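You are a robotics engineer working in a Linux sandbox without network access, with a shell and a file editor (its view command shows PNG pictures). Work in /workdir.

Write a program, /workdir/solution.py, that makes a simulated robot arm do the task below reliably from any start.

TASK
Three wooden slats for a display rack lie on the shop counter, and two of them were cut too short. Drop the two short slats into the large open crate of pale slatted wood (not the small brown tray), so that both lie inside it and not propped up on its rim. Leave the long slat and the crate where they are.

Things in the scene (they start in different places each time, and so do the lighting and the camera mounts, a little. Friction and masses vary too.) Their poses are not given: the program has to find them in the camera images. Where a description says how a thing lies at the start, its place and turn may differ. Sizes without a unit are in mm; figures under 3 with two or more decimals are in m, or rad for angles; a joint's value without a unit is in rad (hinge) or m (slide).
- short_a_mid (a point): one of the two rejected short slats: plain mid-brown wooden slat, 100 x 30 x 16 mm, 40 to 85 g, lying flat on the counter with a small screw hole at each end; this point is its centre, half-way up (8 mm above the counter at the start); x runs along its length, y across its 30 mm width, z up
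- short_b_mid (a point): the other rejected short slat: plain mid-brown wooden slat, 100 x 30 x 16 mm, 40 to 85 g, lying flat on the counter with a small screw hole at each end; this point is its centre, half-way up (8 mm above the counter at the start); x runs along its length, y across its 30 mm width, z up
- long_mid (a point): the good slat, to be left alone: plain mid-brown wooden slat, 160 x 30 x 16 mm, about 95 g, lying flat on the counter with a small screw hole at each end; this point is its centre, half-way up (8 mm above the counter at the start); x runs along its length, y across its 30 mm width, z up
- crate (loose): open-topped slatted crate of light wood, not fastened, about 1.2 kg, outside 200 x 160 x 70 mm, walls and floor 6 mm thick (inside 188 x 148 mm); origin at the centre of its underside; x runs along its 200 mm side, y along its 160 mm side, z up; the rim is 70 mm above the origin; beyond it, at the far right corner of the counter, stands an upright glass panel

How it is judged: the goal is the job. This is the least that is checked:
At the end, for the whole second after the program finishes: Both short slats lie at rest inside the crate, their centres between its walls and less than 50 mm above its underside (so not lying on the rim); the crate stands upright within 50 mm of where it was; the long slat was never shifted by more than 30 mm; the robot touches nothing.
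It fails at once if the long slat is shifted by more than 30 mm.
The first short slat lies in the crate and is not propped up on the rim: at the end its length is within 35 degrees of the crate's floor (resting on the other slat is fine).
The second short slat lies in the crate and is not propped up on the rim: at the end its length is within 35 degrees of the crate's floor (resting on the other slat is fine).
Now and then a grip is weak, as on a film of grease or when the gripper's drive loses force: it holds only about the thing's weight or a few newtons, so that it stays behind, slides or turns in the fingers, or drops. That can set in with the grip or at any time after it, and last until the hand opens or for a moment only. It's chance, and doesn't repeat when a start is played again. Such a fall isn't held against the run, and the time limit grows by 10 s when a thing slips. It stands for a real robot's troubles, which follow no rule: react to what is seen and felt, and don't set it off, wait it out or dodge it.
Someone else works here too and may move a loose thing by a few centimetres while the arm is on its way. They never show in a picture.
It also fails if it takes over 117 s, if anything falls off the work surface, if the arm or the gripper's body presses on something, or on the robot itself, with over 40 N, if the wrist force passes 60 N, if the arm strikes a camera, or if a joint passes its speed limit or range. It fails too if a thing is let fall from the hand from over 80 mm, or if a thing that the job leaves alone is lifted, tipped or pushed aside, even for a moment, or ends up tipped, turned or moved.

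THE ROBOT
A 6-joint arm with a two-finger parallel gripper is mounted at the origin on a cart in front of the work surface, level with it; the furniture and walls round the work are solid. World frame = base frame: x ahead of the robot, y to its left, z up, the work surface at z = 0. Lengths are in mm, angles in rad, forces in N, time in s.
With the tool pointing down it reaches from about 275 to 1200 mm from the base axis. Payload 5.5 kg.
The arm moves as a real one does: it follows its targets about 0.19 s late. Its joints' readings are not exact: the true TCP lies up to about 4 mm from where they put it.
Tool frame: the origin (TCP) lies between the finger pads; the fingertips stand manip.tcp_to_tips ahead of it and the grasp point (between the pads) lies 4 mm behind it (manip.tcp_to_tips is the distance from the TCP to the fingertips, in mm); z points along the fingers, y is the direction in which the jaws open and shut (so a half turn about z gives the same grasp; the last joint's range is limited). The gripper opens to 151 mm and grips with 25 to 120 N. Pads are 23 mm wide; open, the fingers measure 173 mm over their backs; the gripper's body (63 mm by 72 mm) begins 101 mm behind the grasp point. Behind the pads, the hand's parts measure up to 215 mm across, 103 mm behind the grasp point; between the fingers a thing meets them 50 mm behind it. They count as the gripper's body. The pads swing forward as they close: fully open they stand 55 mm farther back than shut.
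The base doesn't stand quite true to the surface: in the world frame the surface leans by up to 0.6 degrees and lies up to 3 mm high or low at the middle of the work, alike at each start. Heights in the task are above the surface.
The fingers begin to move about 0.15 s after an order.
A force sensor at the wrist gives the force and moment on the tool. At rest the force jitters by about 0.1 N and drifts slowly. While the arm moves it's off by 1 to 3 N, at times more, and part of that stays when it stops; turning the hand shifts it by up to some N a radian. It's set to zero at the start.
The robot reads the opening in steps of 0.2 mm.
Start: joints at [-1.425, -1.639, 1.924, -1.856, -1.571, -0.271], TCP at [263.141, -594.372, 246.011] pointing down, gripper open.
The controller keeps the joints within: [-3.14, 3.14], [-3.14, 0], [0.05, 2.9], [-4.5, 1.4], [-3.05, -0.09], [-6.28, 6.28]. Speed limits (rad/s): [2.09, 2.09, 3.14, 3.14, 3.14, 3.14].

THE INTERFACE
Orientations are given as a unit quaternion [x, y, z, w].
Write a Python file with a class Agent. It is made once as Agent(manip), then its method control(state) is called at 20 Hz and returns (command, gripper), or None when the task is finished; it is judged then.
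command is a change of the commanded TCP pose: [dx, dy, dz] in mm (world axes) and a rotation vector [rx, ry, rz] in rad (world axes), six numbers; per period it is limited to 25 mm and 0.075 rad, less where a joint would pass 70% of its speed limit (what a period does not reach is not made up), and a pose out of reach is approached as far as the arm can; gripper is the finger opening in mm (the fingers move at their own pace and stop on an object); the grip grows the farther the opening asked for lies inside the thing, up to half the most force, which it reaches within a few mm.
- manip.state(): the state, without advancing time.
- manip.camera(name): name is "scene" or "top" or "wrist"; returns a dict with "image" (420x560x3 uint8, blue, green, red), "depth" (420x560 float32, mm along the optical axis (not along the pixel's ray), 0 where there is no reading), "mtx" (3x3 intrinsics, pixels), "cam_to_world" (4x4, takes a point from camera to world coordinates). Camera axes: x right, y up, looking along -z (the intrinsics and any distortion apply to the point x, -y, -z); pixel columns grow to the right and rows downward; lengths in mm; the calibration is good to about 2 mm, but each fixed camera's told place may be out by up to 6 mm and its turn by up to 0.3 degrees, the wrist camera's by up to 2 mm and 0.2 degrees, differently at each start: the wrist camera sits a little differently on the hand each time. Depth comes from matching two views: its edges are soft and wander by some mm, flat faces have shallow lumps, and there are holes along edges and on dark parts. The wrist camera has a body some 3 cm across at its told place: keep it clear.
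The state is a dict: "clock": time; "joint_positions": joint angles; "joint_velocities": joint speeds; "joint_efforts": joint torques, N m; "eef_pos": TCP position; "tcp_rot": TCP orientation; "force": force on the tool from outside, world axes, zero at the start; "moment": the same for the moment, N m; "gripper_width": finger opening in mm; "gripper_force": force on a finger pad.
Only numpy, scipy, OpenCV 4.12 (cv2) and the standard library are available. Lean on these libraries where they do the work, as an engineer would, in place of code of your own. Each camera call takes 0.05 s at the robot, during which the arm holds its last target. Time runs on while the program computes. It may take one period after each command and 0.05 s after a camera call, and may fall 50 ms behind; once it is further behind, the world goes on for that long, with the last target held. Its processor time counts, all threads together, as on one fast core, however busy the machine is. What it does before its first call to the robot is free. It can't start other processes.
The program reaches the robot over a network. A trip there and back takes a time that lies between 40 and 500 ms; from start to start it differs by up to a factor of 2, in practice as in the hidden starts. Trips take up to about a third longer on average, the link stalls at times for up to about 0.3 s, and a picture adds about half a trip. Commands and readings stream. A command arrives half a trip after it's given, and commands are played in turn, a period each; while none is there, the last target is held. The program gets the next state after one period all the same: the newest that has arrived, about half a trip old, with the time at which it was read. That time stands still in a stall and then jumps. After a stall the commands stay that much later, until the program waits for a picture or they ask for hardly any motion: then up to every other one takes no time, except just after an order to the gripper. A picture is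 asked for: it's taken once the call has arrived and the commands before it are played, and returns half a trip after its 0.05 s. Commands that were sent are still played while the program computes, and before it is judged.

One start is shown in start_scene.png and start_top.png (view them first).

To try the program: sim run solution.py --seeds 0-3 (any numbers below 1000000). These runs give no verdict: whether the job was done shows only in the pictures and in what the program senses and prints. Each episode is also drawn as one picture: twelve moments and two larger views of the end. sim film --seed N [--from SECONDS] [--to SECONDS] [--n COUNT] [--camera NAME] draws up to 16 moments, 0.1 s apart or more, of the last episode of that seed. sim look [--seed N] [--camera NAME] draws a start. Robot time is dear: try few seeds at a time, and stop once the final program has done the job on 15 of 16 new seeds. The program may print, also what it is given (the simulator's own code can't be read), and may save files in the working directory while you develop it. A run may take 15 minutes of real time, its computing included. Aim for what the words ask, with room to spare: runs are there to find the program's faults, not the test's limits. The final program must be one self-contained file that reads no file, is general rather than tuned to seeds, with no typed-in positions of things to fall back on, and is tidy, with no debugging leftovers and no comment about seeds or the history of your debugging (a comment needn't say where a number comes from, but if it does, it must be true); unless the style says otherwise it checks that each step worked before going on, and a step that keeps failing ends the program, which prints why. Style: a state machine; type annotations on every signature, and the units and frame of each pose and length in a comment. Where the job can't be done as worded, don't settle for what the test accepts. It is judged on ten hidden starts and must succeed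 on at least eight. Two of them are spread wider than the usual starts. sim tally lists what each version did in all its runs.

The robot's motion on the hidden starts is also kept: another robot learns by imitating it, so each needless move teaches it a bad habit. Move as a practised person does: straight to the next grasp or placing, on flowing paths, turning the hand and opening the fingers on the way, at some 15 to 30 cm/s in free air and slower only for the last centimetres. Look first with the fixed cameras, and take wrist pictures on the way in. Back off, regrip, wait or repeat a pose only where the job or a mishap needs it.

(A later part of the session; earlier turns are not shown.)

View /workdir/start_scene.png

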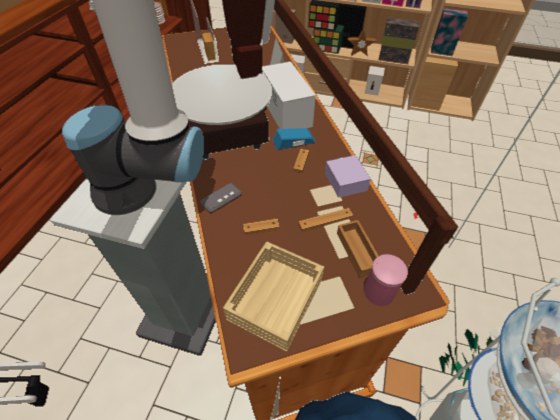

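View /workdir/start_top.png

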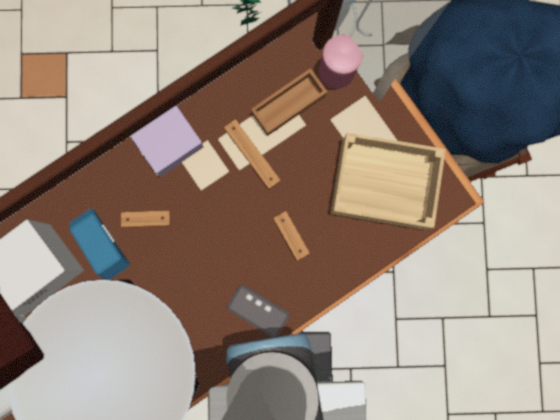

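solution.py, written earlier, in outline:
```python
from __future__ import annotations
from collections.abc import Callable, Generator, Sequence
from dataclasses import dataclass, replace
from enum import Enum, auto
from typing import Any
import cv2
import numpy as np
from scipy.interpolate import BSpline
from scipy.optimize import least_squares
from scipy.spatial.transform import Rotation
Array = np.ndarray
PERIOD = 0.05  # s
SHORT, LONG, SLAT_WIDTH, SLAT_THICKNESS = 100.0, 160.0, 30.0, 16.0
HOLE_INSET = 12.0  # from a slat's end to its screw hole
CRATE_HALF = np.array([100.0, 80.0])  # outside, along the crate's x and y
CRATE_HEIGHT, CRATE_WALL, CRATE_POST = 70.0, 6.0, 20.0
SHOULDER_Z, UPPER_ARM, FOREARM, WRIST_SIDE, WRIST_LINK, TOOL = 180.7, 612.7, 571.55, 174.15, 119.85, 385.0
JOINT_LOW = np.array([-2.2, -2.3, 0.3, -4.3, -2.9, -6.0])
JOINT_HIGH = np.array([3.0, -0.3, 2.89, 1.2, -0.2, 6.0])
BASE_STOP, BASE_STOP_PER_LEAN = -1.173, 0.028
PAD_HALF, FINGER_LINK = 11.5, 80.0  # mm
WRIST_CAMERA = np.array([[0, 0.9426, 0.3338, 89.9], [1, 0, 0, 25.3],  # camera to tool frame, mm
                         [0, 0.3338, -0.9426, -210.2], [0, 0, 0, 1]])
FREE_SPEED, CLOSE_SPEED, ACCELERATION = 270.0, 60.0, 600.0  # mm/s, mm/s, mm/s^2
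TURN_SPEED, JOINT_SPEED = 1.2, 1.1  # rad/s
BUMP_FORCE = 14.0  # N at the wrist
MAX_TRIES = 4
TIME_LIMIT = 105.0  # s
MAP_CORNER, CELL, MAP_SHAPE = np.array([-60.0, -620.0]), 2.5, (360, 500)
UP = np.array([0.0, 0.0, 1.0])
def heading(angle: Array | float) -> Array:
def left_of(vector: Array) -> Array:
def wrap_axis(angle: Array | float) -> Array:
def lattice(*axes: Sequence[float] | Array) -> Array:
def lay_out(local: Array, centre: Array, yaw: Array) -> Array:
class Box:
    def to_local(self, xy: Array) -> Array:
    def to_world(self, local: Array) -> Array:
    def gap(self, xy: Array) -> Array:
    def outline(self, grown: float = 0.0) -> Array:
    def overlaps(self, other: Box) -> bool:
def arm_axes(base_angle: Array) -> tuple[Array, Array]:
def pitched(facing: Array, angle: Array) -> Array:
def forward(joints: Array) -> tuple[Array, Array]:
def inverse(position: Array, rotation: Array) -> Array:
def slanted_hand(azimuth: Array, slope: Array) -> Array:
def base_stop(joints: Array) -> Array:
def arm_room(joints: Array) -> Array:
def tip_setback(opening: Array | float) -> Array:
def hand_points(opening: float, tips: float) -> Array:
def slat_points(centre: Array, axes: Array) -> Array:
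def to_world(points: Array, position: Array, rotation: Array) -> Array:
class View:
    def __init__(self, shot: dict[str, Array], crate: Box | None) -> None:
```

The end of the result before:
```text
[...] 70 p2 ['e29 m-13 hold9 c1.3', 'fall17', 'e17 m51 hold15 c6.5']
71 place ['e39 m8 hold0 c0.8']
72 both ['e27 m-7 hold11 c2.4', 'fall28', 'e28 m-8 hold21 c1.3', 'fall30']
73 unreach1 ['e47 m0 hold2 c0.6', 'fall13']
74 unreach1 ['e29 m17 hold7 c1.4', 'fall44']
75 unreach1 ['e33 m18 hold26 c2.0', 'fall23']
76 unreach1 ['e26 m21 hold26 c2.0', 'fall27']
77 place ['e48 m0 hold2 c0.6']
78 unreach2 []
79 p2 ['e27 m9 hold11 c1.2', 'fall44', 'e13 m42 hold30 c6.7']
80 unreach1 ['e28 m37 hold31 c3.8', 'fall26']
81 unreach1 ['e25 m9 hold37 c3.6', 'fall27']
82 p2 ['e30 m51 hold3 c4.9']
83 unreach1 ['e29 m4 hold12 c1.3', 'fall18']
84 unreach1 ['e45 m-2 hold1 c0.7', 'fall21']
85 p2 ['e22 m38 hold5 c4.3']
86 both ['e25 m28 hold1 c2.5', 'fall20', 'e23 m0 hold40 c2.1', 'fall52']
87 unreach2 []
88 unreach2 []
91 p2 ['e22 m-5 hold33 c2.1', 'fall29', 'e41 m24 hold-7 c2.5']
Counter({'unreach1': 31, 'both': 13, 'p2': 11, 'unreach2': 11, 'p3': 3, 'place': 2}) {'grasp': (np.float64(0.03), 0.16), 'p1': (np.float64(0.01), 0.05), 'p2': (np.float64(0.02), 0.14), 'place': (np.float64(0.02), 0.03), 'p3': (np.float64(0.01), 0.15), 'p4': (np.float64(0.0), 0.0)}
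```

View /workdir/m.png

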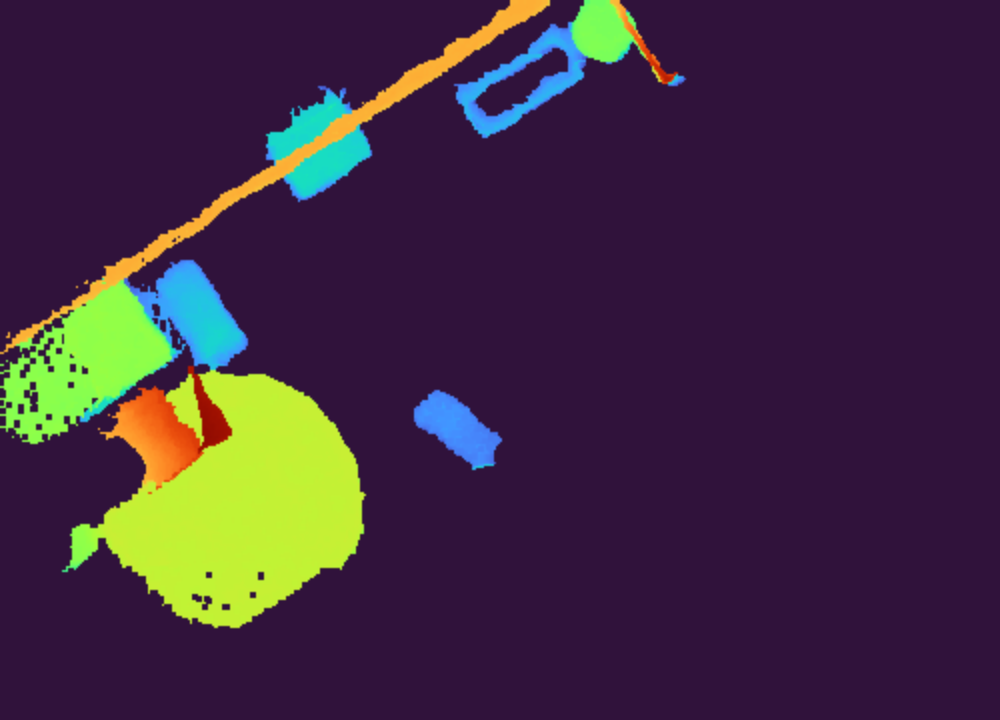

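```bash
cd /workdir; cat > dbg_tail.py <<'E'

import pickle as _pk, os as _os, time as _t
_Base=Agent
class _M:
    def __init__(s,m): s.m=m; s.tcp_to_tips=m.tcp_to_tips; s.pics=[]
    def state(s): return s.m.state()
    def camera(s,n):
        c=s.m.camera(n); s.pics.append((n,c,s.m.state())); return c
def _wrap(name):
    f=getattr(_Base,name)
    def g(s):
        p,R=forward(s.joints);t=R[0,:,2]
        print('%.2f'%s.state['clock'],name,p[0].round(0),'az %.0f e %.0f'%(np.degrees(np.arctan2(t[1],t[0])),np.degrees(np.arcsin(-t[2]))),'room %.0f'%arm_room(s.joints[None])[0],'w',s.state['gripper_width'],'gf %.0f'%s.state['gripper_force'],[(b.centre.round(0).tolist(),round(np.degrees(b.yaw))) for b in s.waiting],'in',[(b.centre.round(0).tolist(),round(np.degrees(b.yaw)),b.height) for b in s.inside],('held %s %s plan %s'%(s.held[0].round(0),s.held[1][:,0].round(2),s.grasp.held[0].round(0)) if name=='place' else ''),('long %s'%np.r_[s.long_slat.centre,np.degrees(s.long_slat.yaw)].round(1) if name in('grip','verify') else ''))
        r=yield from f(s)
        return r
    return g
class Agent(_Base):
    def __init__(s,m): super().__init__(_M(m)); s.log=[]
    def control(s,st):
        r=super().control(st); s.log.append((st,s.joints.copy(),s.opening))
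        if r is None:
            n='data/r%d.pkl'%(_t.time_ns()//1000%10**10); _pk.dump((s.log,s.manip.pics),open(n,'wb')); print(n)
        return r
for _n in 'approach grip carry place search verify'.split(): setattr(Agent,_n,_wrap(_n))
E
cat > go.sh <<'E'
cat solution.py dbg_tail.py > dbg.py; sim run dbg.py --seeds $1
E
bash go.sh 21; bash go.sh 15
```

```text
seed 21: ran (25.49 s, 1.22 s of it while the program computed)
  peaks (forces smoothed over 0.04 s; joint_speed as a share of its limit): {'wrist_N': 18.49, 'joint_speed': 0.35}
  printed:
    1.32 approach [ 263. -595.  246.] az -129 e 90 room 60 w 150.846 gf 0 [([449.0, -29.0], 45), ([489.0, 93.0], 22)] in []  
    5.51 grip [453. -30.  25.] az 44 e 39 room 36 w 60.078 gf 0 [([447.0, -35.0], 44), ([487.0, 86.0], 22)] in []  long [608.4  74.   81.1]
    6.23 carry [453. -30.  25.] az 44 e 39 room 36 w 26.784 gf 51 [([447.0, -35.0], 44), ([487.0, 86.0], 22)] in []  
    7.2 s: the slat slips from the fingers.
    7.19 approach [490. -93. 123.] az 39 e 40 room 25 w 4.0920000000000005 gf 0 [([447.0, -35.0], 44), ([487.0, 86.0], 22)] in []  
    9.74 grip [457. -33.  25.] az 42 e 42 room 27 w 60.078 gf 0 [([450.0, -38.0], 44), ([487.0, 86.0], 22)] in []  long [609.2  74.9  79.5]
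    10.47 carry [457. -33.  25.] az 42 e 42 room 27 w 26.04 gf 62 [([450.0, -38.0], 44), ([487.0, 86.0], 22)] in []  
    12.59 place [ 561. -184.  121.] az 30 e 40 room 10 w 25.854 gf 61 [([487.0, 86.0], 22)] in [] held [-18.  -1.  -0.] [0.67 0.02 0.74] plan [-15.  -0.   2.] 
    14.26 approach [ 571. -186.   69.] az 20 e 40 room 9 w 41.291999999999994 gf 0 [([487.0, 86.0], 22)] in [([560.0, -189.0], 19, 22.0)]  
    17.81 grip [472.  85.  23.] az 48 e 27 room 14 w 79.97999999999999 gf 0 [([487.0, 86.0], 22)] in [([560.0, -189.0], 19, 22.0)]  long [608.9  72.9  79. ]
    18.65 carry [472.  85.  23.] az 48 e 27 room 14 w 28.272 gf 56 [([487.0, 86.0], 22)] in [([560.0, -189.0], 19, 22.0)]  
    20.98 place [ 545. -145.  130.] az 20 e 40 room 14 w 27.9 gf 56 [] in [([560.0, -189.0], 19, 22.0)] held [-5.  3. 17.] [0.47 0.14 0.87] plan [-5. -0. 14.] 
    22.46 verify [ 556. -140.   74.] az 30 e 40 room 4 w 35.526 gf 0 [] in [([560.0, -189.0], 19, 22.0), ([566.0, -138.0], 22, 22.0)]  long [608.9  72.9  79. ]
    Done: both short slats lie in the crate.
    data/r1144031791.pkl
seed 21 drawn, picture: /workdir/pics/film_13_21.png
1 run
seed 15: ran (13.91 s, 0.71 s of it while the program computed)
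  peaks (forces smoothed over 0.04 s; joint_speed as a share of its limit): {'wrist_N': 18.27, 'joint_speed': 0.35}
  printed:
    1.35 approach [ 263. -595.  246.] az -141 e 90 room 60 w 150.846 gf 0 [([528.0, 128.0], 34), ([461.0, 212.0], 70)] in []  
    6.27 grip [498. 103.  22.] az 46 e 20 room 7 w 60.078 gf 0 [([529.0, 124.0], 34), ([464.0, 209.0], 70)] in []  long [555.2 -14.8  66.6]
    6.96 carry [498. 103.  22.] az 46 e 20 room 7 w 28.458000000000002 gf 59 [([529.0, 124.0], 34), ([464.0, 209.0], 70)] in []  
    9.55 place [ 574. -215.  145.] az 30 e 40 room 10 w 28.272 gf 58 [([464.0, 209.0], 70)] in [] held [-2.  6. 32.] [0.35 0.19 0.92] plan [ 3.  0. 38.] 
    11.15 verify [ 581. -209.   75.] az 30 e 40 room 6 w 44.268 gf 0 [([464.0, 209.0], 70)] in [([604.0, -203.0], 19, 22.0)]  long [555.2 -14.8  66.6]
    Stopped in VERIFY: 1 of 2 slats in the crate; no safe grasp at (464, 209) mm, because the scale keeps the base from turning that way.
    data/r1158341772.pkl
seed 15 drawn, picture: /workdir/pics/film_14_15.png
1 run
```

View /workdir/pics/film_13_21.png

```bash
cd /workdir; cat > lg.py <<'E'
import pickle,sys,numpy as np
from solution import *
np.set_printoptions(suppress=True,precision=1,linewidth=200)
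log,pics=pickle.load(open(sys.argv[1],'rb'));a,b=float(sys.argv[2]),float(sys.argv[3])
for st,q,w in log:
    if a<=st['clock']<=b: print('%.2f'%st['clock'],forward(q)[0][0],st['eef_pos'],'w %.0f %.1f gf %.0f'%(w,st['gripper_width'],st['gripper_force']),st['force'],(st['joint_positions']-q)*1000)
im=[c['image'] for n,c,s in pics if n=='wrist'];im+=[im[0]*0]*(-len(im)%3)
cv2.imwrite('m.png',np.vstack([np.hstack(im[i:i+3]) for i in range(0,len(im),3)]))
E
python3 lg.py data/r1158341772.pkl 6.2 7.6; python3 lg.py data/r1144031791.pkl 5.4 7.3
```

View /workdir/m.png

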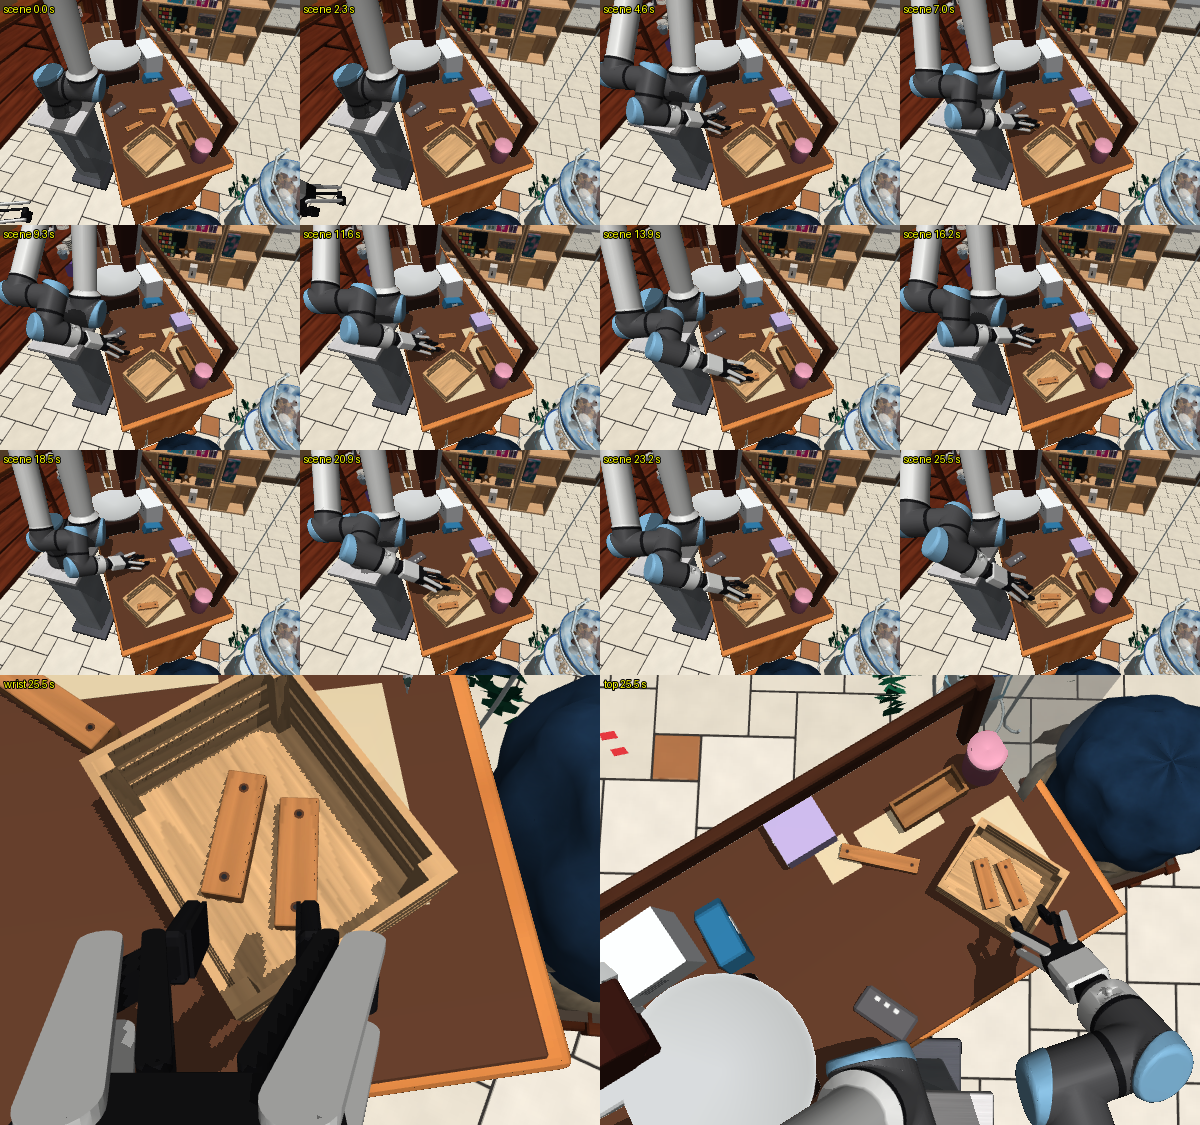

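```text
6.22 [498.2 103.4  22.1] [485.9  89.   41.9] w 60 60.1 gf 0 [-2.3 -1.1 -0.8] [ -73.9 -117.5  -24.5  216.5  -55.6  -84.8]
6.27 [498.2 103.4  22.1] [488.7  92.   39. ] w 4 60.1 gf 0 [-2.  -1.1 -0.9] [ -57.7 -101.4  -20.3  180.1  -43.5  -66.3]
6.31 [498.2 103.4  22.1] [490.7  94.2  36.8] w 4 60.1 gf 0 [-2.4 -1.3 -0.9] [-46.1 -88.4 -17.1 152.2 -34.8 -53.1]
6.37 [498.2 103.4  22.1] [493.   96.9  34.1] w 4 60.1 gf 0 [-2.5 -0.9 -1.5] [-32.9 -71.4 -13.1 118.1 -24.9 -38.1]
6.41 [498.2 103.4  22.1] [494.2  98.5  32.3] w 4 60.1 gf 0 [-2.2 -1.4 -1.5] [-25.6 -60.6 -10.7  97.6 -19.4 -29.7]
6.47 [498.2 103.4  22.1] [495.5 100.1  30.3] w 4 60.1 gf 0 [-2.2 -1.4 -1.7] [-17.8 -47.1  -8.   73.5 -13.5 -20.8]
6.50 [498.2 103.4  22.1] [496.1 100.9  29.1] w 4 60.1 gf 0 [-2.6 -1.1 -1.5] [-14.4 -40.1  -6.6  61.7 -11.  -16.9]
6.55 [498.2 103.4  22.1] [496.7 101.8  27.5] w 4 60.1 gf 0 [-2.7 -1.3 -1.4] [-10.4 -30.1  -4.7  45.8  -8.  -12.3]
6.57 [498.2 103.4  22.1] [496.9 102.1  27. ] w 4 60.1 gf 0 [-2.8 -1.  -1.4] [ -9.3 -27.   -4.2  41.   -7.2 -11.1]
6.57 [498.2 103.4  22.1] [496.9 102.1  27. ] w 4 60.1 gf 0 [-2.8 -1.  -1.4] [ -9.3 -27.   -4.2  41.   -7.2 -11.1]
6.57 [498.2 103.4  22.1] [496.9 102.1  27. ] w 4 60.1 gf 0 [-2.8 -1.  -1.4] [ -9.3 -27.   -4.2  41.   -7.2 -11.1]
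6.57 [498.2 103.4  22.1] [496.9 102.1  27. ] w 4 60.1 gf 0 [-2.8 -1.  -1.4] [ -9.3 -27.   -4.2  41.   -7.2 -11.1]
6.57 [498.2 103.4  22.1] [496.9 102.1  27. ] w 4 60.1 gf 0 [-2.8 -1.  -1.4] [ -9.3 -27.   -4.2  41.   -7.2 -11.1]
6.87 [498.2 103.4  22.1] [497.9 103.7  22.5] w 4 41.7 gf 0 [-2.7 -1.1 -1.3] [-2.8  0.7  0.4  1.9 -2.1 -3.4]
6.91 [498.2 103.4  22.1] [498.  103.8  22.3] w 4 35.0 gf 0 [-2.6 -1.1 -1.1] [-2.6  1.4  0.6  0.9 -2.  -3.3]
6.96 [498.3 103.3  22.7] [498.1 103.7  22.4] w 4 28.5 gf 59 [-6.9 -2.8 17.4] [-2.5  4.8  1.2 -3.  -1.4 -3.2]
7.01 [498.4 102.9  24. ] [498.2 103.6  22.4] w 4 28.5 gf 58 [-5.6 -1.9 13.5] [ -2.5  11.9   2.8 -11.6  -0.9  -3.2]
7.06 [498.6 102.3  25.9] [498.3 103.6  22.4] w 4 28.5 gf 58 [-6.3 -2.1 14.5] [ -2.4  21.9   5.  -23.8  -0.8  -3.2]
7.09 [498.8 101.7  27.8] [498.3 103.6  22.4] w 4 28.5 gf 58 [-6.5 -2.1 15. ] [ -2.4  31.9   7.4 -35.9  -0.7  -3.5]
7.15 [499.1 101.1  29.8] [498.3 103.6  22.4] w 4 28.5 gf 58 [-6.8 -2.2 15.6] [ -2.4  42.    9.7 -47.9  -0.5  -3.8]
7.19 [499.3 100.3  32.2] [498.3 103.6  22.4] w 4 28.5 gf 58 [-6.9 -2.4 15.9] [ -2.3  54.   12.8 -62.4  -0.4  -4.5]
7.25 [499.7  99.1  35.7] [498.3 103.6  22.4] w 4 28.5 gf 58 [-7.2 -2.6 16.4] [ -2.3  71.   17.2 -82.6  -0.1  -5.7]
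7.29 [500.3  97.3  40.3] [498.3 103.6  22.4] w 4 28.5 gf 58 [-7.3 -2.6 16.5] [  -2.3   93.    23.4 -108.7    0.5   -8. ]
7.33 [501.1  94.7  46.2] [498.3 103.6  22.4] w 4 28.5 gf 58 [-7.5 -2.4 16.5] [  -2.2  120.5   31.8 -140.6    1.5  -11.9]
7.42 [502.2  90.9  53.7] [498.3 103.7  22.5] w 4 28.5 gf 58 [-5.  -1.3 12.3] [  -2.   153.2   43.1 -177.9    3.1  -18.8]
7.47 [503.6  85.5  62.7] [498.2 103.7  22.6] w 4 28.3 gf 58 [-2.  -1.1  0.2] [  -1.7  189.2   57.8 -217.7    5.5  -30. ]
7.53 [505.4  78.3  72.4] [498.1 103.5  23.2] w 4 28.3 gf 58 [-2.9 -1.  -1.7] [  -1.4  221.7   74.6 -251.2    8.8  -46.2]
7.58 [507.6  69.6  81.9] [498.2 103.2  24.3] w 4 28.3 gf 58 [-2.9 -1.2 -2. ] [  -0.9  248.1   93.  -275.5   13.9  -67.2]
5.41 [452.8 -30.   25.7] [426.5 -55.4  60. ] w 60 60.1 gf 0 [-1.3  1.8  1.9] [ -83.  -121.9  -58.8  204.9  -69.3  -69.5]
5.46 [452.8 -30.   25.1] [430.9 -51.9  56.3] w 60 60.1 gf 0 [-0.8  2.1  1.6] [ -70.  -110.5  -52.6  183.5  -58.4  -58.7]
5.51 [452.8 -30.   25.1] [435.3 -48.2  52.4] w 4 60.1 gf 0 [-1.2  2.   0.7] [-56.8 -96.  -45.  157.7 -47.3 -47.7]
5.56 [452.8 -30.   25.1] [439.3 -44.4  48.4] w 4 60.1 gf 0 [-0.9  1.8  1. ] [-44.5 -81.2 -37.5 132.2 -37.  -37.5]
5.57 [452.8 -30.   25.1] [439.9 -43.8  47.7] w 4 60.1 gf 0 [-1.   2.3  0.7] [-42.6 -78.8 -36.3 128.  -35.4 -36. ]
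5.66 [452.8 -30.   25.1] [445.4 -38.1  41.2] w 4 60.1 gf 0 [-0.3  2.4  0.7] [-25.3 -54.9 -24.5  87.8 -20.9 -21.7]
5.67 [452.8 -30.   25.1] [446.1 -37.3  40.1] w 4 60.1 gf 0 [-0.5  2.3  0.5] [-22.9 -51.1 -22.7  81.5 -18.8 -19.6]
5.72 [452.8 -30.   25.1] [447.8 -35.5  37.7] w 4 60.1 gf 0 [-0.4  1.8  0.6] [-17.6 -42.3 -18.6  67.  -14.4 -15.3]
5.81 [452.8 -30.   25.1] [450.2 -32.6  32.9] w 4 60.1 gf 0 [-0.5  1.3  0.5] [ -9.4 -25.2 -10.8  39.8  -7.5  -8.5]
5.86 [452.8 -30.   25.1] [451.1 -31.5  30.6] w 4 60.1 gf 0 [-0.4  1.4  0.4] [ -6.7 -17.4  -7.4  27.9  -5.2  -6.2]
5.90 [452.8 -30.   25.1] [451.5 -30.9  29. ] w 4 60.1 gf 0 [-0.8  1.4  0.1] [ -5.1 -12.2  -5.2  20.   -3.8  -4.8]
5.95 [452.8 -30.   25.1] [451.9 -30.3  27.6] w 4 60.1 gf 0 [-1.   1.5  0.6] [-3.8 -7.5 -3.2 13.  -2.7 -3.7]
5.97 [452.8 -30.   25.1] [452.  -30.2  27.1] w 4 60.1 gf 0 [-1.2  1.4  0.3] [-3.3 -5.8 -2.4 10.3 -2.4 -3.3]
6.03 [452.8 -30.   25.1] [452.2 -29.9  26.3] w 4 58.6 gf 0 [-0.9  1.4  0.6] [-2.7 -3.2 -1.4  6.5 -1.8 -2.8]
6.10 [452.8 -30.   25.1] [452.4 -29.7  25.7] w 4 47.1 gf 0 [-0.8  1.6  0.8] [-2.1 -1.  -0.5  3.1 -1.3 -2.3]
6.16 [452.8 -30.   25.1] [452.5 -29.7  25.4] w 4 37.8 gf 0 [-1.1  1.4  0.9] [-1.9 -0.1 -0.1  1.7 -1.1 -2.1]
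6.21 [452.8 -30.   25.1] [452.5 -29.6  25.3] w 4 29.8 gf 3 [-2.6  1.2  1.7] [-1.8  0.4  0.1  1.  -1.  -2. ]
6.23 [452.8 -30.1  25.8] [452.7 -29.7  25.4] w 4 26.8 gf 51 [-6.   1.1 25.2] [-1.8  2.3  0.9 -1.8 -0.5 -2. ]
6.31 [452.9 -30.5  27.9] [452.9 -29.9  25.6] w 4 26.0 gf 60 [-6.3  2.  18.4] [ -1.7   7.8   3.5 -10.1  -0.   -2. ]
6.34 [453.1 -31.1  30.7] [452.9 -30.   25.6] w 4 26.0 gf 60 [-5.8  2.1 18.6] [ -1.7  15.    7.4 -21.1  -0.   -2.2]
6.39 [453.3 -31.7  33.6] [453.  -30.   25.6] w 4 26.0 gf 61 [-5.7  2.3 18.9] [ -1.8  22.2  11.4 -32.   -0.1  -2.5]
6.44 [453.5 -32.4  36.4] [452.9 -30.   25.5] w 4 25.9 gf 62 [-1.3  1.3  9.9] [ -1.9  29.2  15.6 -43.   -0.4  -3.1]
6.50 [453.8 -33.1  39.8] [452.8 -29.9  25.3] w 4 28.6 gf 20 [-0.6  1.1  2.7] [ -2.1  37.2  20.5 -55.3  -1.   -3.9]
6.56 [454.2 -34.2  44.5] [452.6 -29.7  25.2] w 4 29.9 gf 2 [-0.7  1.1  0.8] [ -2.5  48.1  27.4 -71.7  -1.7  -5.5]
6.61 [454.9 -35.7  50.6] [452.6 -29.7  25.1] w 4 29.9 gf 2 [-0.9  1.2  0.6] [ -3.1  61.2  36.1 -91.5  -2.4  -8.2]
6.65 [455.8 -37.8  58. ] [452.6 -29.6  25.2] w 4 29.9 gf 2 [-0.9  1.2  0.3] [  -4.1   76.    46.7 -113.5   -3.5  -12.7]
6.70 [457.3 -40.5  66.6] [452.6 -29.6  25.5] w 4 29.9 gf 2 [-1.2  1.4  0.3] [  -5.7   90.9   58.9 -135.3   -5.3  -19.8]
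6.75 [459.4 -44.3  76.3] [452.6 -29.7  26.3] w 4 29.9 gf 2 [-1.4  1.6  0.3] [  -8.1  104.    72.5 -153.7   -8.1  -30.7]
6.81 [462.4 -49.4  86.7] [452.7 -30.1  28. ] w 4 29.9 gf 1 [-1.1  1.7  0.2] [ -11.6  112.5   86.6 -164.7  -12.   -46.5]
6.83 [466.6 -56.2  97. ] [452.8 -30.3  28.9] w 4 29.9 gf 1 [-1.1  1.7 -0. ] [ -16.4  118.3  102.8 -170.7  -17.4  -68.1]
6.89 [471.7 -64.3 106. ] [452.9 -30.9  31.5] w 4 29.9 gf 1 [-0.8  1.9  0.1] [ -22.1  113.6  115.7 -160.2  -23.7  -93.7]
6.94 [477.5 -73.5 113.5] [453.1 -31.5  34.1] w 4 29.8 gf 1 [-1.1  1.8 -0.1] [ -28.4  102.8  127.1 -140.1  -30.7 -121.9]
7.00 [483.8 -83.4 119.3] [453.5 -32.4  38. ] w 4 22.1 gf 0 [-1.   2.1 -0.5] [ -35.    84.2  135.2 -107.8  -38.1 -151.6]
7.06 [487.9 -89.6 122. ] [454.  -33.6  43.1] w 4 7.1 gf 0 [-0.8  1.6 -0.9] [ -38.8   64.7  135.3  -75.7  -42.3 -168.6]
7.11 [489.9 -92.7 123.4] [454.6 -35.1  48.5] w 4 4.1 gf 0 [-1.1  2.  -0.7] [ -40.3   49.1  131.1  -50.9  -44.  -175.3]
7.16 [489.9 -92.7 123.4] [455.6 -37.1  55. ] w 4 4.1 gf 0 [-0.5  2.3  0.2] [ -39.3   36.2  121.5  -31.7  -42.9 -170.8]
7.19 [489.4 -92.6 123.1] [456.4 -38.7  59.5] w 60 4.1 gf 0 [-0.3  1.6  1.5] [ -37.3   28.9  114.2  -20.5  -40.9 -166. ]
7.24 [487.6 -92.3 122.1] [457.6 -41.   65.9] w 60 4.1 gf 0 [-0.8  2.1 -0.5] [ -32.5   20.9  102.5   -7.2  -36.4 -156.3]
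```

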